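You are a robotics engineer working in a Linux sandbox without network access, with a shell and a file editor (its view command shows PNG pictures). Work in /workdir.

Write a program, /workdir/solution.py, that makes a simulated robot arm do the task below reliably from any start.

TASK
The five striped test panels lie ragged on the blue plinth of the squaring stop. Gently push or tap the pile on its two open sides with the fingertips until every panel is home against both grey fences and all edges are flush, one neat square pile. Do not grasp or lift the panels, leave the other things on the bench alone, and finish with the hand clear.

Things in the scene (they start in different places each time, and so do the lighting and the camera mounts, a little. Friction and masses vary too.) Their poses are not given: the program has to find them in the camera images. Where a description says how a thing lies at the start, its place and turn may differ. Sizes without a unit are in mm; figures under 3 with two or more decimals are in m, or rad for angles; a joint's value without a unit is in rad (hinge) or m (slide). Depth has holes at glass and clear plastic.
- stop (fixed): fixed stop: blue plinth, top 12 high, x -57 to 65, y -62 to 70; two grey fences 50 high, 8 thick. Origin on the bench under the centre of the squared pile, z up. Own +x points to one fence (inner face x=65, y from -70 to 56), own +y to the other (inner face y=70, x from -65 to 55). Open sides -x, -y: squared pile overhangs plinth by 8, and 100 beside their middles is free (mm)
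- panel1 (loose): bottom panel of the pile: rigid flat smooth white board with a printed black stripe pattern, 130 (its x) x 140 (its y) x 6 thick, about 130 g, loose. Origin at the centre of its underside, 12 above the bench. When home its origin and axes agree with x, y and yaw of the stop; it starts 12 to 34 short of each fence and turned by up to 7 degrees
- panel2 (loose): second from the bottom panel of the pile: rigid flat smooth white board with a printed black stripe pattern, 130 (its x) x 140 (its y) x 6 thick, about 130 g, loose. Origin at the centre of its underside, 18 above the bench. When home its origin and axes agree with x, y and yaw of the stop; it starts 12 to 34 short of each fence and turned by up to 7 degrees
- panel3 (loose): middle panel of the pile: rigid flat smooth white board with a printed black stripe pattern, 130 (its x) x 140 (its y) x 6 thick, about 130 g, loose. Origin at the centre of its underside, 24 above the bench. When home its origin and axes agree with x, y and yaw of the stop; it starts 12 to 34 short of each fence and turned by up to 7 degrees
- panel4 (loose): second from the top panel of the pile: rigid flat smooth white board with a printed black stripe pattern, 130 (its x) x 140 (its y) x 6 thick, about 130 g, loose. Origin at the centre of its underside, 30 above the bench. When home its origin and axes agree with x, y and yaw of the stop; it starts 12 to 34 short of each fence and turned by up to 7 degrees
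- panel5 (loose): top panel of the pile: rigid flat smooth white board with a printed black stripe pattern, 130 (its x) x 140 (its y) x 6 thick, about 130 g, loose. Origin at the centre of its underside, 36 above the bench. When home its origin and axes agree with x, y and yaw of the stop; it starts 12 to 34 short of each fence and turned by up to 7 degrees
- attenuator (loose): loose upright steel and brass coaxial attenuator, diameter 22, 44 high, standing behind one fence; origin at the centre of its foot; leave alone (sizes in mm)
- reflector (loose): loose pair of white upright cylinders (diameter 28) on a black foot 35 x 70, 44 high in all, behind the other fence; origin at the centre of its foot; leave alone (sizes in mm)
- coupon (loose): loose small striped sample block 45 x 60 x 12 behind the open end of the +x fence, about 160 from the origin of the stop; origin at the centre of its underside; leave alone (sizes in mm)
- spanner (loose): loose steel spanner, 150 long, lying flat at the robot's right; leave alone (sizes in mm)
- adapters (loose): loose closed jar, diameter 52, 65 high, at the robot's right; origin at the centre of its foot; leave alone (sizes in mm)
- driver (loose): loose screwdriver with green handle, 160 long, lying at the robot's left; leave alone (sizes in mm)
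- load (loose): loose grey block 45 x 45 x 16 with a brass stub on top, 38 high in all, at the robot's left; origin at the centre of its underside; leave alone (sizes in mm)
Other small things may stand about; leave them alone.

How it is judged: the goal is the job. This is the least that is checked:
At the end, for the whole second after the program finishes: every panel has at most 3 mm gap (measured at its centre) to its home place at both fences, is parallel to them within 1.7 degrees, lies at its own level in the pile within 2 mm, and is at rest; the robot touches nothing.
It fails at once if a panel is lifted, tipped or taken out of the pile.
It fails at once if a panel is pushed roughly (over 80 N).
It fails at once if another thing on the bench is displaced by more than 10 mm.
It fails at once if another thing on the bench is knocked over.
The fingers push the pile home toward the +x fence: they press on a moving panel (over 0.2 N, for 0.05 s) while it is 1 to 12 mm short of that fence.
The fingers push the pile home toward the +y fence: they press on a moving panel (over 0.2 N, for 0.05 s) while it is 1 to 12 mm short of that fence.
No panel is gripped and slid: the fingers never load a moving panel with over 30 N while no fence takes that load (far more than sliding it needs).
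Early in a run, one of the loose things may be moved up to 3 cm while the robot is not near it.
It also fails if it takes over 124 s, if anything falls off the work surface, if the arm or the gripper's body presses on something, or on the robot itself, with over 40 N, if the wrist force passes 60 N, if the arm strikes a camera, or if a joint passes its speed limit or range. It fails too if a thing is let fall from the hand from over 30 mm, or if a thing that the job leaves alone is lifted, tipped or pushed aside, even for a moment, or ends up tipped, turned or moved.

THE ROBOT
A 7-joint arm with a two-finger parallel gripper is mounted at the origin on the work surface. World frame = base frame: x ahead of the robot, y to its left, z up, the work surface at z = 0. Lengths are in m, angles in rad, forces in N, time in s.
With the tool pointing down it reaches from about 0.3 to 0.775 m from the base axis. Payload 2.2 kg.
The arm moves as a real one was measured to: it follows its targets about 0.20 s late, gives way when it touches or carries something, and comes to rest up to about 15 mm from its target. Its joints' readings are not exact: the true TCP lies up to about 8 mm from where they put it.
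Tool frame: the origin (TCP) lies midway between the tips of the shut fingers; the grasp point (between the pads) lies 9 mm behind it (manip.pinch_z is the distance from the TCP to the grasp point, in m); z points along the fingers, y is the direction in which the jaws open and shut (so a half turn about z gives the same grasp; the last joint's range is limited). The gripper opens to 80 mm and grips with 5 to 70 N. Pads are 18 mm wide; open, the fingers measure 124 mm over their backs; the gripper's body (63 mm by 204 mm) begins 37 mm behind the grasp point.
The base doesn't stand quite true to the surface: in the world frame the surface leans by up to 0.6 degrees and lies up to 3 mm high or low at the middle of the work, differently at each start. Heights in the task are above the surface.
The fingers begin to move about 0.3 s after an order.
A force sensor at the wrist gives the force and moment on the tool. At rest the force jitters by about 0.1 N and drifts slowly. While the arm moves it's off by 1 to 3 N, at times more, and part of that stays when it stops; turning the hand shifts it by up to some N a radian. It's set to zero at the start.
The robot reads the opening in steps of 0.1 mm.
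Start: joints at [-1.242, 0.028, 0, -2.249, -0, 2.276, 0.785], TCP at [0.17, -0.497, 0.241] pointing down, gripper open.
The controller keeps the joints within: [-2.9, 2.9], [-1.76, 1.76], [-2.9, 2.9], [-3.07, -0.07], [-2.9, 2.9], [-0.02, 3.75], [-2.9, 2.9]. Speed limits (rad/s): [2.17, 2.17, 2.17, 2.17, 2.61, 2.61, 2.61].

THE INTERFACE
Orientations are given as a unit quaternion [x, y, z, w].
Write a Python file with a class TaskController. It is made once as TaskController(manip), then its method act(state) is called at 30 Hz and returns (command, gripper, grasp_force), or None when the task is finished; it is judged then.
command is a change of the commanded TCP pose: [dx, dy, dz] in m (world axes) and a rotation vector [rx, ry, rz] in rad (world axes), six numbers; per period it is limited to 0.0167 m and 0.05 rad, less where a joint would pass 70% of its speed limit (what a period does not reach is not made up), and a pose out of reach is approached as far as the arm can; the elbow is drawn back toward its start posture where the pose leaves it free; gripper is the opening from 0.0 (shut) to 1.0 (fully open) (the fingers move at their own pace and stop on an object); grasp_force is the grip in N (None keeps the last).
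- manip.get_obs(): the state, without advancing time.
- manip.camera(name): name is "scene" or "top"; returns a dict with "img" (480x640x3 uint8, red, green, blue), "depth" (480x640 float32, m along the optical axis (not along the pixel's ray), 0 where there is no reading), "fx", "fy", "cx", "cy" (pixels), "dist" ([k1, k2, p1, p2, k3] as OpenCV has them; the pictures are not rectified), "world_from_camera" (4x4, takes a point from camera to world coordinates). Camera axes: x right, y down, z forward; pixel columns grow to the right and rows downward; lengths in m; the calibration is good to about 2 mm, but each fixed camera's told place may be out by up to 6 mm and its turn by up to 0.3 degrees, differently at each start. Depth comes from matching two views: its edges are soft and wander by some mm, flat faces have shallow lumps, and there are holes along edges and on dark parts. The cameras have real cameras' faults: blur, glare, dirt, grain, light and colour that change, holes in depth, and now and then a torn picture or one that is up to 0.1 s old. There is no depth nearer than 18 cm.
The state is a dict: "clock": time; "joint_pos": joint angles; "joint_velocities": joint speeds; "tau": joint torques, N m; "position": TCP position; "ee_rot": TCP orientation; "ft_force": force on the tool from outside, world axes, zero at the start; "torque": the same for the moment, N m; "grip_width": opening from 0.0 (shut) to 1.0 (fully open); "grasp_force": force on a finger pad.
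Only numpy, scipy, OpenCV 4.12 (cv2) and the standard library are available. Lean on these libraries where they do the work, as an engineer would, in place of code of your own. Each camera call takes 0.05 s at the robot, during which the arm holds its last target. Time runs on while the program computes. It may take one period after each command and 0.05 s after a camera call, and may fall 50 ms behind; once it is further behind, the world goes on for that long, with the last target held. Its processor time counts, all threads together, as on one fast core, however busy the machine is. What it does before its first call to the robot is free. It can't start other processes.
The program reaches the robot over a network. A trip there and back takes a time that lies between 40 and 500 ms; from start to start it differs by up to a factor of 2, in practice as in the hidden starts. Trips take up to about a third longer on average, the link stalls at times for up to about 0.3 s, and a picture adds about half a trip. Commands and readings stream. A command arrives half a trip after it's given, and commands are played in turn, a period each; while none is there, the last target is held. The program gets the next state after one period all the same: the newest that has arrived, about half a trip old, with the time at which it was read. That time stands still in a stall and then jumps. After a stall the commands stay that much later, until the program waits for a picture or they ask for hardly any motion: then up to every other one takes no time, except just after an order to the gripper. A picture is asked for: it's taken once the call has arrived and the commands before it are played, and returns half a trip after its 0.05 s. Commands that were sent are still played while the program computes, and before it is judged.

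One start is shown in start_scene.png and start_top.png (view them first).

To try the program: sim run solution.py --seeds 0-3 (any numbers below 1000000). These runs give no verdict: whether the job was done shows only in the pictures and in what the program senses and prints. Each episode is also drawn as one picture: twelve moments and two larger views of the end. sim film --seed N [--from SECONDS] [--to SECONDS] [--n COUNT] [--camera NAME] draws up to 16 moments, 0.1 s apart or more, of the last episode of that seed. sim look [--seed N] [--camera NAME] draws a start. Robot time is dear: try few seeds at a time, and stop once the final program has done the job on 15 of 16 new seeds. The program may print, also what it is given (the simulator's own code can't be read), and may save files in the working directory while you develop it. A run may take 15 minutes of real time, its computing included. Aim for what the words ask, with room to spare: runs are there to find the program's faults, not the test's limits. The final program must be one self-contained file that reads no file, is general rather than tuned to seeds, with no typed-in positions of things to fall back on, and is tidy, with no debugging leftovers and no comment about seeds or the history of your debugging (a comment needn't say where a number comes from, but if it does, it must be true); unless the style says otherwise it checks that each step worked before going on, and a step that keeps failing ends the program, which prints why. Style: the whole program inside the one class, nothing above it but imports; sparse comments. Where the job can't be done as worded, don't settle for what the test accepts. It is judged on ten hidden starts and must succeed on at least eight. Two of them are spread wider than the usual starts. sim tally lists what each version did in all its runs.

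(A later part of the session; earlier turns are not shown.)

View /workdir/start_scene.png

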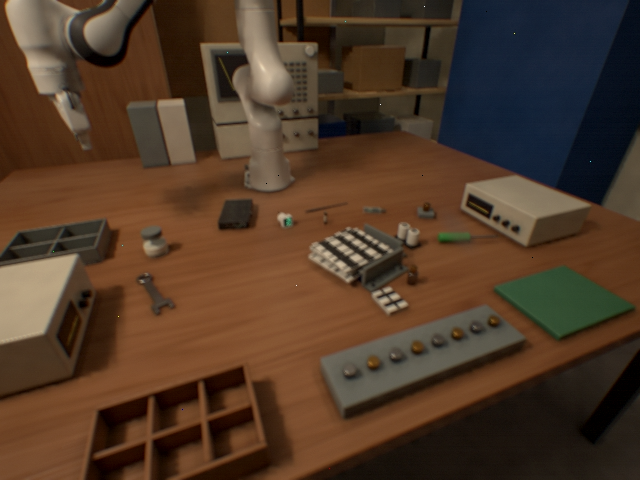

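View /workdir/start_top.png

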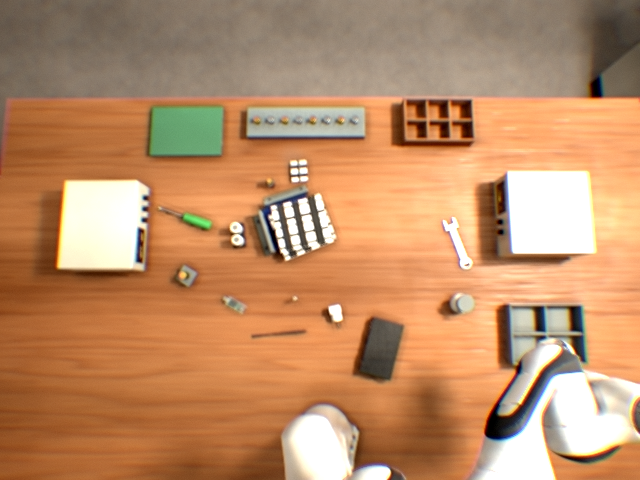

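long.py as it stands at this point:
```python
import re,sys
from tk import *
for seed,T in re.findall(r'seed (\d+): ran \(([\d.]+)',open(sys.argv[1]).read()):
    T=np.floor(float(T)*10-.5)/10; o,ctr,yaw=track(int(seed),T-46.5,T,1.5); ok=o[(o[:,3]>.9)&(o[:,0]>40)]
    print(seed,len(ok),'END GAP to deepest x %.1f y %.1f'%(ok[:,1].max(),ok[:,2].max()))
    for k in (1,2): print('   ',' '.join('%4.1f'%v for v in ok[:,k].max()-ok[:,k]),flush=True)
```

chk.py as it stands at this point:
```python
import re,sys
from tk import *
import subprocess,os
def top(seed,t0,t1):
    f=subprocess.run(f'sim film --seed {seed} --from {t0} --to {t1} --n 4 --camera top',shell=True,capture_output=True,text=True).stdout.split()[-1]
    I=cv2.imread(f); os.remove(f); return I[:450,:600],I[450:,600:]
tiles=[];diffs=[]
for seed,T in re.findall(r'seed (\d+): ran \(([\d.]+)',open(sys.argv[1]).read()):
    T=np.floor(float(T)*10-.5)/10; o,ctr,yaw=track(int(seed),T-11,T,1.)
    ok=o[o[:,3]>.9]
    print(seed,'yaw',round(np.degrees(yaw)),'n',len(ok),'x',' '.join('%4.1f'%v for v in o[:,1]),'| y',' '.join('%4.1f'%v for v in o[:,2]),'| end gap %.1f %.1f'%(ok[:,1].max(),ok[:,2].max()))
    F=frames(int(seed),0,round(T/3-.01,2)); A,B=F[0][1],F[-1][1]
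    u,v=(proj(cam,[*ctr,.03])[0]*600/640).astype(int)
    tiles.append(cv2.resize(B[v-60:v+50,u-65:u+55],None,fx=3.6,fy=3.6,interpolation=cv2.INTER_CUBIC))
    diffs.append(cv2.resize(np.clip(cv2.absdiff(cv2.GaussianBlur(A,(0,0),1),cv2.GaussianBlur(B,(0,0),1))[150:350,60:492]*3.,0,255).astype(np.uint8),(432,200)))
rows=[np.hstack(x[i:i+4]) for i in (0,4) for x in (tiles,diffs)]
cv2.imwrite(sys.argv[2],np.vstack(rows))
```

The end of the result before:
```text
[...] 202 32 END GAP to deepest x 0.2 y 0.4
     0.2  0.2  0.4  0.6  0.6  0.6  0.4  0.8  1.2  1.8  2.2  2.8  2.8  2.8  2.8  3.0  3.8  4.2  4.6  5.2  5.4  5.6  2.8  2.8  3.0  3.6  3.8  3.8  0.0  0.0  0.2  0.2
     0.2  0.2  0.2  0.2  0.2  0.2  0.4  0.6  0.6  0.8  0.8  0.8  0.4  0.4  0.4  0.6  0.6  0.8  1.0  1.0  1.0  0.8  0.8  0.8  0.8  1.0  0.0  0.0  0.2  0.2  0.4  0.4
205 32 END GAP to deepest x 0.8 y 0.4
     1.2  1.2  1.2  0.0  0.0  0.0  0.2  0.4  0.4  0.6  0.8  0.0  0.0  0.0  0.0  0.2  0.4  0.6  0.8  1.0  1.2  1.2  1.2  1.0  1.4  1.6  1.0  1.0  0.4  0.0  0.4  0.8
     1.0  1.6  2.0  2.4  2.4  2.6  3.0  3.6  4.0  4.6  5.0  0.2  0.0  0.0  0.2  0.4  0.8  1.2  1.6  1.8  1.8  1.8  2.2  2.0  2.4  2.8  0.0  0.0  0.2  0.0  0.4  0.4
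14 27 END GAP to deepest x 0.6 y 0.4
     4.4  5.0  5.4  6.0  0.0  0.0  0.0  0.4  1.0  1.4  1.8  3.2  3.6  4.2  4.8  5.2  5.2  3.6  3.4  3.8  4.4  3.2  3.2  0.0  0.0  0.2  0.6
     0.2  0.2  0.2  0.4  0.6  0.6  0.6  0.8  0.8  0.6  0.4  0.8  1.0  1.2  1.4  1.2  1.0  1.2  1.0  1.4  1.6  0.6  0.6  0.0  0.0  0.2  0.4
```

```bash
cd /workdir; sim run solution.py --seeds 300-307 | tee b1.txt | grep -v drawn; python3 long.py b1.txt | grep GAP; python3 chk.py b1.txt v0.png >/dev/null
```

View /workdir/v0.png

```text
seed 300: ran (89.53 s, 1.52 s of it while the program computed)
  peaks (forces smoothed over 0.04 s; joint_speed as a share of its limit): {'wrist_N': 22.01, 'joint_speed': 0.49}
  printed:
    Done: pushes ended at [-67.7, -66.7] [-75.4, -74.2] mm, taps at [[0.2, 2.2], [0.3, 1.6]] mm
seed 301: ran (90.75 s, 1.61 s of it while the program computed)
  peaks (forces smoothed over 0.04 s; joint_speed as a share of its limit): {'wrist_N': 18.43, 'joint_speed': 0.43}
  printed:
    Done: pushes ended at [-67.6, -66.3] [-72.9, -72.2] mm, taps at [[-0.6, 1.9], [-0.4, 1.4]] mm
seed 302: ran (91.51 s, 1.52 s of it while the program computed)
  peaks (forces smoothed over 0.04 s; joint_speed as a share of its limit): {'wrist_N': 18.39, 'joint_speed': 0.47}
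  printed:
    Done: pushes ended at [-73.3, -72.0] [-77.3, -76.6] mm, taps at [[0.0, 2.2], [-0.2, 2.0]] mm
seed 303: ran (90.68 s, 1.45 s of it while the program computed)
  peaks (forces smoothed over 0.04 s; joint_speed as a share of its limit): {'wrist_N': 22.41, 'joint_speed': 0.46}
  printed:
    Done: pushes ended at [-74.3, -73.5] [-76.9, -75.6] mm, taps at [[0.2, 1.7], [0.1, 1.5]] mm
seed 304: ran (94.7 s, 1.59 s of it while the program computed)
  peaks (forces smoothed over 0.04 s; joint_speed as a share of its limit): {'wrist_N': 20.63, 'joint_speed': 0.53}
  printed:
    Done: pushes ended at [-66.6, -65.6] [-79.5, -78.8] mm, taps at [[0.2, 2.4], [0.2, 2.2]] mm
seed 305: ran (93.07 s, 1.66 s of it while the program computed)
  peaks (forces smoothed over 0.04 s; joint_speed as a share of its limit): {'wrist_N': 19.57, 'joint_speed': 0.5}
  printed:
    Done: pushes ended at [-67.6, -66.3] [-84.1, -83.5] mm, taps at [[0.1, 2.4], [-0.2, 2.3]] mm
seed 306: ran (92.03 s, 1.91 s of it while the program computed)
  peaks (forces smoothed over 0.04 s; joint_speed as a share of its limit): {'wrist_N': 18.45, 'joint_speed': 0.41}
  printed:
    Done: pushes ended at [-71.3, -69.0] [-83.2, -82.3] mm, taps at [[-0.9, 2.0], [-0.7, 2.3]] mm
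seed 307: ran (91.07 s, 1.34 s of it while the program computed)
  peaks (forces smoothed over 0.04 s; joint_speed as a share of its limit): {'wrist_N': 21.52, 'joint_speed': 0.4}
  printed:
    Done: pushes ended at [-72.8, -71.0] [-85.7, -84.6] mm, taps at [[-0.7, 1.8], [-1.0, 1.8]] mm
8 run
300 32 END GAP to deepest x 0.4 y 0.4
301 26 END GAP to deepest x 0.0 y 0.2
302 32 END GAP to deepest x 0.2 y 0.2
303 32 END GAP to deepest x 0.6 y 0.6
304 32 END GAP to deepest x 0.0 y 0.0
305 32 END GAP to deepest x 0.4 y 0.2
306 28 END GAP to deepest x 0.2 y 0.0
307 26 END GAP to deepest x 0.6 y 0.4
```

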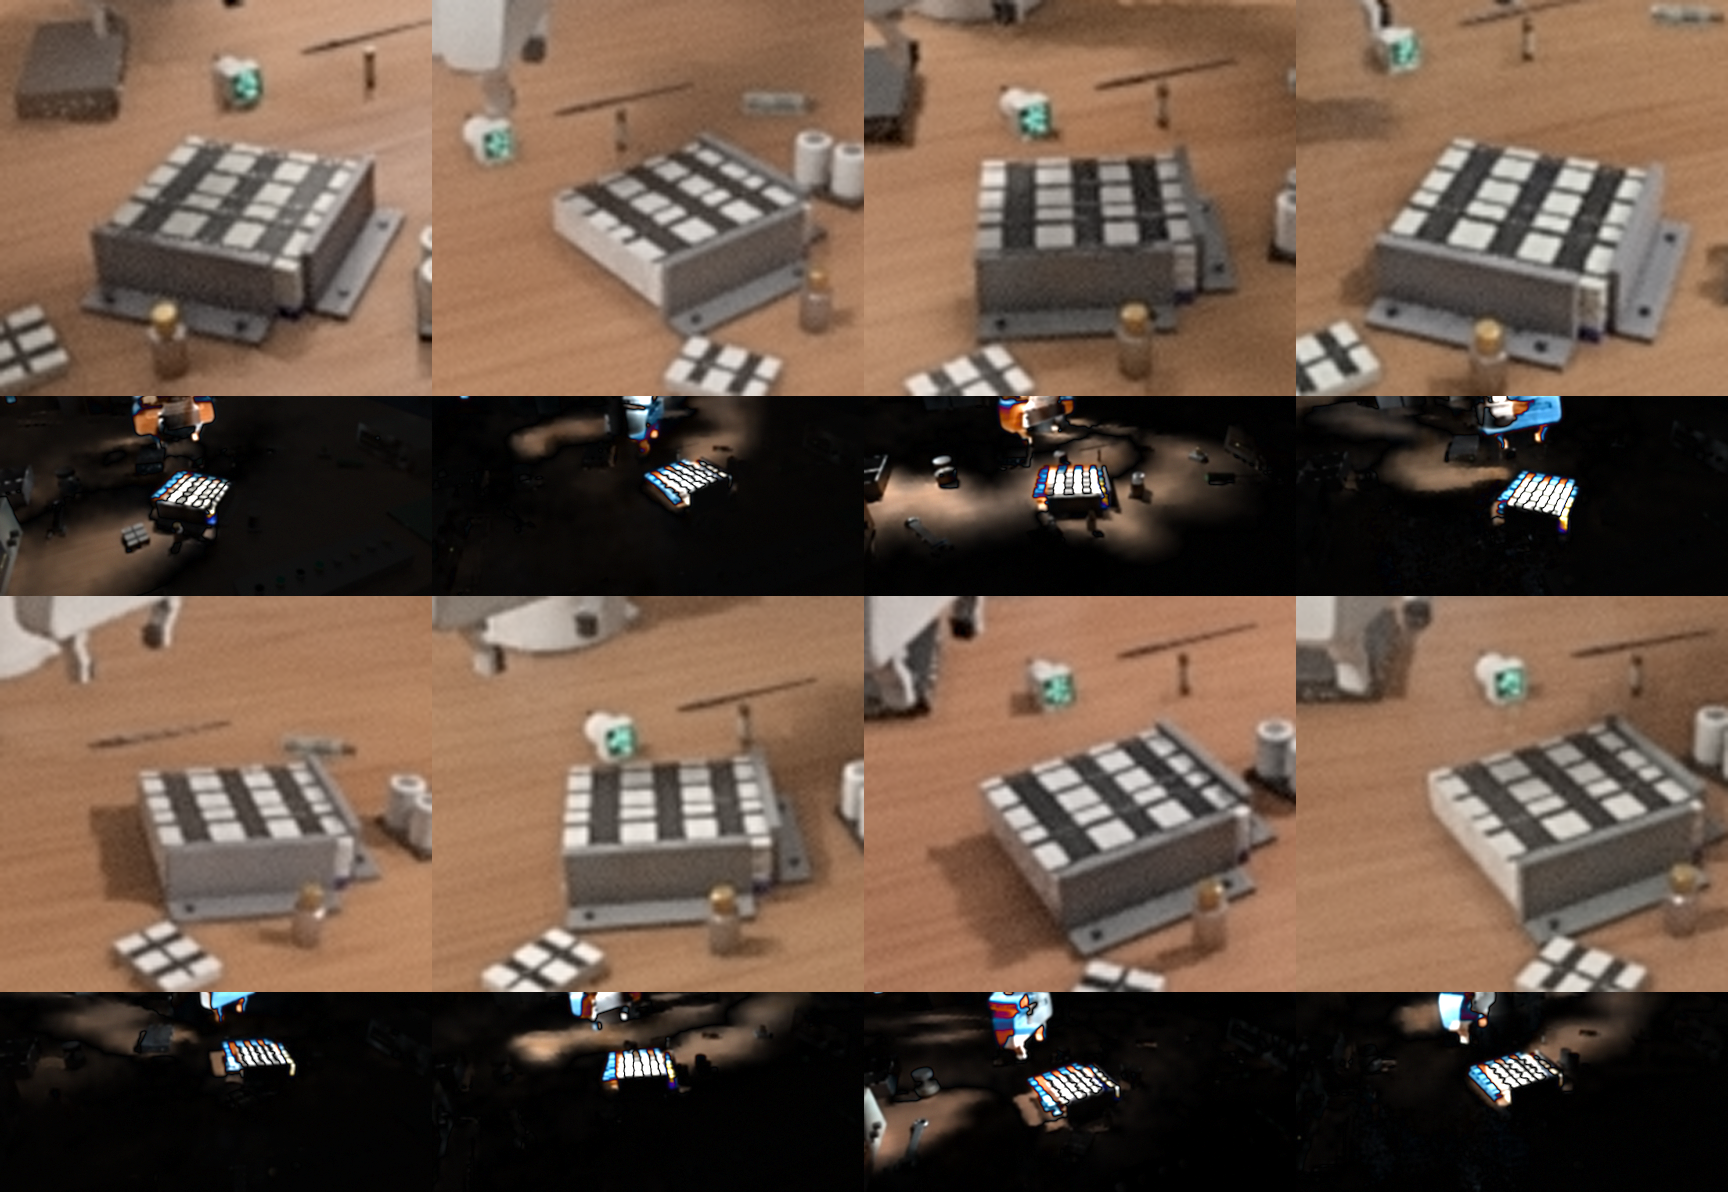

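```bash
cd /workdir; sim run solution.py --seeds 308-315 | tee b2.txt | grep -v drawn; python3 long.py b2.txt | grep GAP; python3 chk.py b2.txt v0.png >/dev/null; md5sum solution.py; sim tally | tail -25; sed -n 1,215p solution.py
```

View /workdir/v0.png

```text
seed 308: ran (91.68 s, 1.57 s of it while the program computed)
  peaks (forces smoothed over 0.04 s; joint_speed as a share of its limit): {'wrist_N': 21.45, 'joint_speed': 0.45}
  printed:
    Done: pushes ended at [-69.3, -68.1] [-77.2, -76.3] mm, taps at [[0.4, 2.0], [0.1, 1.9]] mm
seed 309: ran (90.29 s, 1.42 s of it while the program computed)
  peaks (forces smoothed over 0.04 s; joint_speed as a share of its limit): {'wrist_N': 19.78, 'joint_speed': 0.44}
  printed:
    Done: pushes ended at [-78.0, -76.4] [-77.6, -76.6] mm, taps at [[-0.5, 2.2], [-0.5, 2.0]] mm
seed 310: ran (91.44 s, 1.55 s of it while the program computed)
  peaks (forces smoothed over 0.04 s; joint_speed as a share of its limit): {'wrist_N': 24.01, 'joint_speed': 0.46}
  printed:
    Done: pushes ended at [-76.2, -75.1] [-75.7, -74.9] mm, taps at [[0.2, 2.2], [0.1, 2.4]] mm
seed 311: ran (95.56 s, 1.19 s of it while the program computed)
  peaks (forces smoothed over 0.04 s; joint_speed as a share of its limit): {'wrist_N': 21.69, 'joint_speed': 0.45}
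  printed:
    Done: pushes ended at [-73.6, -72.0] [-83.2, -82.7] mm, taps at [[-0.4, 2.4], [-0.3, 2.5]] mm
seed 312: ran (93.22 s, 1.2 s of it while the program computed)
  peaks (forces smoothed over 0.04 s; joint_speed as a share of its limit): {'wrist_N': 24.35, 'joint_speed': 0.47}
  printed:
    Done: pushes ended at [-71.9, -70.9] [-65.1, -64.3] mm, taps at [[0.6, 1.8], [0.1, 2.0]] mm
seed 313: ran (90.84 s, 1.16 s of it while the program computed)
  peaks (forces smoothed over 0.04 s; joint_speed as a share of its limit): {'wrist_N': 18.41, 'joint_speed': 0.53}
  printed:
    Done: pushes ended at [-69.5, -68.4] [-86.1, -85.6] mm, taps at [[0.0, 2.5], [-0.0, 2.2]] mm
seed 314: ran (88.78 s, 1.23 s of it while the program computed)
  peaks (forces smoothed over 0.04 s; joint_speed as a share of its limit): {'wrist_N': 17.9, 'joint_speed': 0.45}
  printed:
    Done: pushes ended at [-68.2, -66.7] [-79.3, -78.7] mm, taps at [[-0.2, 2.3], [-0.3, 2.1]] mm
seed 315: ran (91.77 s, 1.48 s of it while the program computed)
  peaks (forces smoothed over 0.04 s; joint_speed as a share of its limit): {'wrist_N': 19.25, 'joint_speed': 0.45}
  printed:
    Done: pushes ended at [-64.2, -63.3] [-74.1, -73.1] mm, taps at [[0.5, 2.2], [0.0, 2.4]] mm
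8 run
308 32 END GAP to deepest x 0.8 y 0.2
309 32 END GAP to deepest x 0.2 y 0.4
310 28 END GAP to deepest x 0.0 y 0.2
311 32 END GAP to deepest x 0.4 y 0.4
312 32 END GAP to deepest x 0.2 y 0.4
313 32 END GAP to deepest x 0.8 y 1.6
314 32 END GAP to deepest x 0.4 y 0.2
315 32 END GAP to deepest x 0.2 y 0.2
8901085a7fa4f5f8645620507c08836b  solution.py
versions 1-5: 10 runs
version 6, dev2.py: 1 runs, on seeds 4; peak wrist force 17 N, highest fall 0 mm, largest shift of a thing to be left alone 0 mm
version 7, dev2.py: 1 runs, on seeds 5; peak wrist force 17 N, highest fall 0 mm, largest shift of a thing to be left alone 0 mm
version 8, dev2.py: 1 runs, on seeds 0; peak wrist force 17 N, highest fall 0 mm, largest shift of a thing to be left alone 0 mm
version 9, dev.py: 4 runs, on seeds 3,6-8; peak wrist force 19 N, highest fall 0 mm, largest shift of a thing to be left alone 0 mm
version 10, dev.py: 6 runs, on seeds 6,8-12; peak wrist force 24 N, highest fall 0 mm, largest shift of a thing to be left alone 0 mm
version 11, dev.py: 5 runs, on seeds 9-11,13-14; peak wrist force 24 N, highest fall 0 mm, largest shift of a thing to be left alone 0 mm
version 12, solution.py: 8 runs, on seeds 100-107; peak wrist force 24 N, highest fall 0 mm, largest shift of a thing to be left alone 0 mm
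version 13, dev.py: 1 runs, on seeds 107; peak wrist force 24 N, highest fall 0 mm, largest shift of a thing to be left alone 0 mm
version 14, dev2.py: 1 runs, on seeds 14; peak wrist force 18 N, highest fall 0 mm, largest shift of a thing to be left alone 0 mm
version 15, dev.py: 2 runs, on seeds 14,105; peak wrist force 20 N, highest fall 0 mm, largest shift of a thing to be left alone 0 mm
version 16, solution.py: 16 runs, on seeds 200-215; peak wrist force 24 N, highest fall 0 mm, largest shift of a thing to be left alone 0 mm
version 17, solution.py as it stands: 20 runs, on seeds 14,201-202,205,300-315; peak wrist force 24 N, highest fall 0 mm, largest shift of a thing to be left alone 0 mm
from collections import deque

import cv2
import numpy as np
from scipy import ndimage, optimize
from scipy.spatial.transform import Rotation


class TaskController:
    """Squares the pile by pushing its two open sides in turn with the sides of the parted fingers.

    Flush panels can creep off a fence again, so it ends by tapping both sides from astride the free corner.
    Side 0 is pushed along +x of the stop, side 1 along +y. Units are m, rad, N and s.
    """

    RATE = 30
    UP = np.array([0.0, 0.0, 1.0])
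    HALF = np.array([0.065, 0.070])
    OPENING = 0.054
    FULL_OPENING = 0.08
    FINGER = np.array([0.010, 0.022])  # half width, thickness
    BODY = np.array([0.032, 0.102])  # half sizes
    TIP_HEIGHT = 0.0105  # tips reach the bottom panel, the gripper's body clears the fences
    TAP_HEIGHTS = (0.009, 0.026)  # the pads span three panels: first the lower, then the upper ones
    HOVER = 0.09
    NEAREST = 0.3
    LEANS = np.radians([2.0, 4.0])  # the tapered fingers lead with their tips, less and more in turn
    ROOM = 0.024  # clearance wanted for the errors of camera and arm
    PUSH_STEPS = [(12.0, 0.009), (16.0, 0.008), (20.0, 0.005), (23.0, 0.004)]  # force, speed
    ALARM_FORCE = 35.0
    LAST_PUSH_START = 73.0
    DEADLINE = 119.0

    # Approximate stiffness and joint friction of the arm.
    TOOL_STIFFNESS = np.repeat([350.0, 12.0], 3)
    JOINT_STIFFNESS = np.array([50.0, 35.0, 55.0, 18.0, 31.0, 30.0, 10.0])
    FRICTION = np.array([0.45, 0.9, 0.0, 0.62, 0.35, 0.6, 0.25])

    # x from, x to, y from, y to, height (mm, frame of the stop), weight
    TEMPLATE = [(66, 72, -66, 52, 42, 6), (-61, 51, 71, 77, 42, 6),
                (82, 96, -66, 70, 3, 1), (-61, 66, 87, 100, 3, 1),
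                (55, 60, -60, 50, 18, 4), (-55, 45, 60, 65, 18, 4),
                (-70, 25, -75, 30, 42, 0.5),
                (-130, -115, -60, 20, 0, 1), (-60, 20, -134, -120, 0, 1)]

    def __init__(self, manip):
        self.manip = manip
        self.job = self.run()
        self.forces = deque(maxlen=5)
        self.ref_p = None
        self.bias = np.zeros(6)
        self.slip = np.zeros(7)
        self.opening = self.OPENING
        self.pushing = None
        self.bench = [None, None]
        self.stalls = [[], []]
        self.first_step = [0, 0]
        self.seated = [False, False]

    def act(self, state):
        self.clock = state["clock"]
        self.q = np.asarray(state["joint_pos"])
        self.p = np.array(state["position"])
        self.r = Rotation.from_quat(state["ee_rot"])
        self.forces.append(np.array(state["ft_force"]))
        self.force = np.mean(self.forces, axis=0)
        if self.ref_p is None:
            self.ref_p = self.cmd_p = self.p
            self.ref_r = self.cmd_r = self.r
        last_p, last_r, last_bias = self.ref_p, self.ref_r, self.bias
        try:
            next(self.job)
        except StopIteration:
            return None
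        motion = self.twist(last_p, last_r, self.ref_p, self.ref_r) + self.bias - last_bias
        offset = self.bias + self.lead(motion)
        step = self.twist(self.cmd_p, self.cmd_r, self.ref_p + offset[:3],
                          Rotation.from_rotvec(offset[3:]) * self.ref_r)
        step /= max(1.0, np.linalg.norm(step[:3]) / 0.014, np.linalg.norm(step[3:]) / 0.045)
        self.cmd_p = self.cmd_p + step[:3]
        self.cmd_r = Rotation.from_rotvec(step[3:]) * self.cmd_r
        return step, self.opening / self.FULL_OPENING, None

    # The job

    def run(self):
        try:
            for _ in self.square_pile():
                if self.clock > self.DEADLINE:
                    raise RuntimeError("out of time")
                yield
        except RuntimeError as error:
            print("Stopped:", error)
            yield from self.escape()

    def square_pile(self):
        shots = yield from self.locate_stop()
        yield from self.stand_aside()
        fresh = self.photograph(3)
        self.survey(shots + fresh)
        self.stop = self.fit_fences(self.stop)[0]
        self.stop[2] += self.yaw_correction(shots + fresh)
        self.survey(fresh)
        self.lanes = [self.plan_lane(side) for side in (0, 1)]
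        side = 0
        while not self.stalls[1] or (not all(self.seated) and self.clock < self.LAST_PUSH_START):
            yield from self.push_side(side)
            side = 1 - side
        taps, agree = yield from self.tap_corner()
        verdict = "Done:" if agree and all(self.seated) else "Stopped, the pile is not shown to be home:"
        print(verdict, "pushes ended at", *map(self.in_mm, self.stalls), "mm, taps at", self.in_mm(taps), "mm")

    def push_side(self, side):
        ahead, pose = self.direction(side), self.push_pose(side)
        if self.bench[side] is None:
            start = yield from self.land(side)
        else:
            start = self.place(side, self.stalls[side][-1] - 0.025, -0.004)
            start[2] += self.bench[side] + self.TIP_HEIGHT
            yield from self.hover_over(start, pose)
        yield from self.glide(start, pose, 0.1)
        yield from self.settle(0.006)
        stopped = yield from self.press(side)
        stall, ends = self.p, self.stalls[side]
        ends.append(self.to_stop(stall)[side])
        if ends[-1] < -self.HALF[side] - self.FINGER[0] - 0.028:
            raise RuntimeError("the push was blocked far short of home")
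        level = abs(stall[2] - self.bench_z(stall[:2]) - self.bench[side] - self.TIP_HEIGHT) < 0.004
        self.seated[side] = stopped and level and len(ends) > 1 and abs(ends[-1] - ends[-2]) < 0.0025
        yield from self.glide(self.ref_p + ahead * ((stall - self.ref_p) @ ahead - 0.02), pose, 0.07)
        yield from self.wait_clear(stall, ahead)
        self.pushing = None
        yield from self.glide(self.ref_p + self.UP * (self.HOVER - self.TIP_HEIGHT), pose, 0.15)

    def land(self, side):
        """Feels for the bench beside the pile; returns the point from which to push."""
        pose = self.push_pose(side)
        known = self.bench[1 - side]
        for _ in range(2):
            spot = self.place(side, *self.lanes[side])
            expected, doubt = (-spot[2], 0.018) if known is None else (known, 0.007)
            yield from self.hover_over(spot, pose)
            yield from self.glide(spot + self.UP * (expected + doubt + 0.004), pose, 0.09)
            yield from self.hold(0.5)
            floor = spot + self.UP * (expected - doubt)
            step = yield from self.stall(-self.UP, self.force, floor, [(3.5, 0.012), (7.0, 0.008)])
            if step is not None and self.p[2] - spot[2] < expected + doubt:
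                self.bench[side] = self.p[2] - spot[2]
                return spot + self.UP * (self.bench[side] + self.TIP_HEIGHT)
            yield from self.glide(spot + self.UP * self.HOVER, pose, 0.1)
            yield from self.stand_aside()
            self.survey(self.photograph(3))
            self.lanes[side] = self.plan_lane(side)
            known = None
        raise RuntimeError("the fingertips did not find the bench where it should be")

    def press(self, side):
        """Pushes the pile until it stops. It may only be sticking, so the next push starts from a higher force."""
        ahead, zero = self.direction(side), self.force
        self.pushing = ahead, zero
        limit = self.place(side, -self.HALF[side] + 0.02, 0.0)
        yield from self.creep(ahead, zero, limit, 6.0, 0.016)
        steps = self.PUSH_STEPS[self.first_step[side]:]
        step = yield from self.stall(ahead, zero, limit, steps)
        if (zero - self.force) @ ahead < 6.0:
            raise RuntimeError("the push met no fence")
        self.first_step[side] = min(self.first_step[side] + 1 + (len(steps) if step is None else step), 2)
        return step is not None

    def tap_corner(self):
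        """Taps the two sides with one finger at each, then leaves at once. Returns the stalls and if they agree."""
        self.opening = self.FULL_OPENING
        ways = np.array([self.direction(0), self.direction(1)])
        inward = ways.sum(axis=0)
        pose = self.hand_pose(0.5, inward / np.sqrt(2), 0.0)
        inset = self.FINGER[0] + (self.FULL_OPENING / 2 - self.FINGER[0]) / np.sqrt(2)
        corner = self.place(0, self.stalls[0][-1] + inset, self.stalls[1][-1] + inset) + self.UP * np.mean(self.bench)
        taps, sound = np.zeros((2, 2)), True
        yield from self.hover_over(corner - 0.022 * inward, pose)
        for row, height in enumerate(self.TAP_HEIGHTS):
            home = corner + self.UP * height
            yield from self.glide(home - 0.022 * inward, pose, 0.1)
            yield from self.settle(0.006)
            zero = self.force
            yield from self.glide(home - 0.006 * inward, pose, 0.03)
            for side in (1, 0):
                ahead = ways[side]
                self.pushing = ahead, zero
                step = yield from self.stall(ahead, zero, home + 0.008 * inward, [(7.0, 0.012), (12.0, 0.008)])
                contact = self.p
                taps[row, side] = (contact - home) @ ahead
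                sound = sound and step is not None and abs(contact[2] - home[2]) < 0.005
                if side:
                    yield from self.glide(self.ref_p + ahead * ((contact - self.ref_p) @ ahead + 0.001), pose, 0.07)
            yield from self.glide(home - 0.022 * inward, pose, 0.12)
            self.pushing = None
        yield from self.glide(self.ref_p - 0.02 * inward + self.UP * 0.1, pose, 0.2)
        yield from self.wait_clear(contact, ways)
        return taps, sound and abs(taps).max() < 0.005 and np.ptp(taps, axis=0).max() < 0.002

    @staticmethod
    def in_mm(lengths):
        return np.round(np.multiply(lengths, 1000), 1).tolist()

    # Motion

    @staticmethod
    def twist(p0, r0, p1, r1):
        return np.r_[p1 - p0, (r1 * r0.inv()).as_rotvec()]

    def jacobian(self):
        links = zip([0, 0, 0, 0.0825, -0.0825, 0, 0.088], [0.333, 0, 0.316, 0, 0.384, 0, 0],
                    np.radians([0, -90, 90, 90, -90, 90, 90]), self.q)
        frame, axes, origins = np.eye(4), [], []
        for a, d, alpha, angle in links:
```

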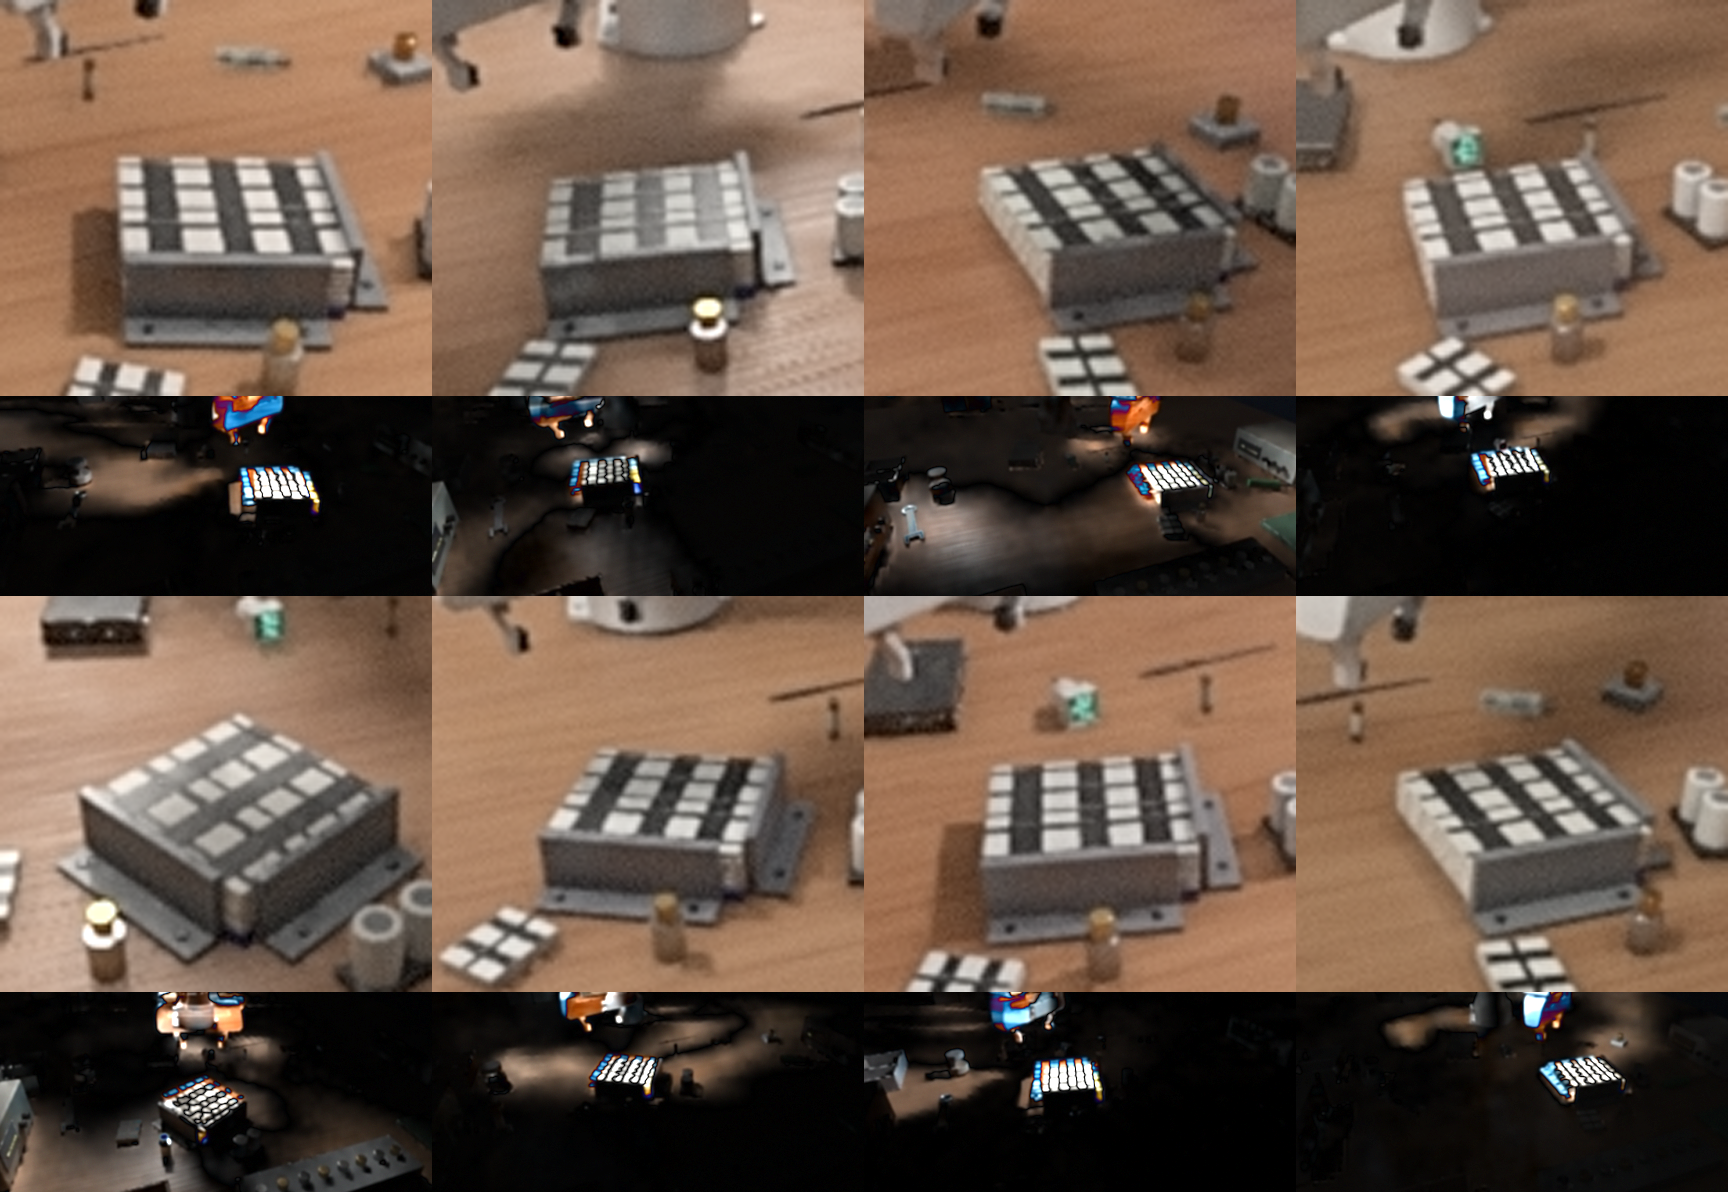

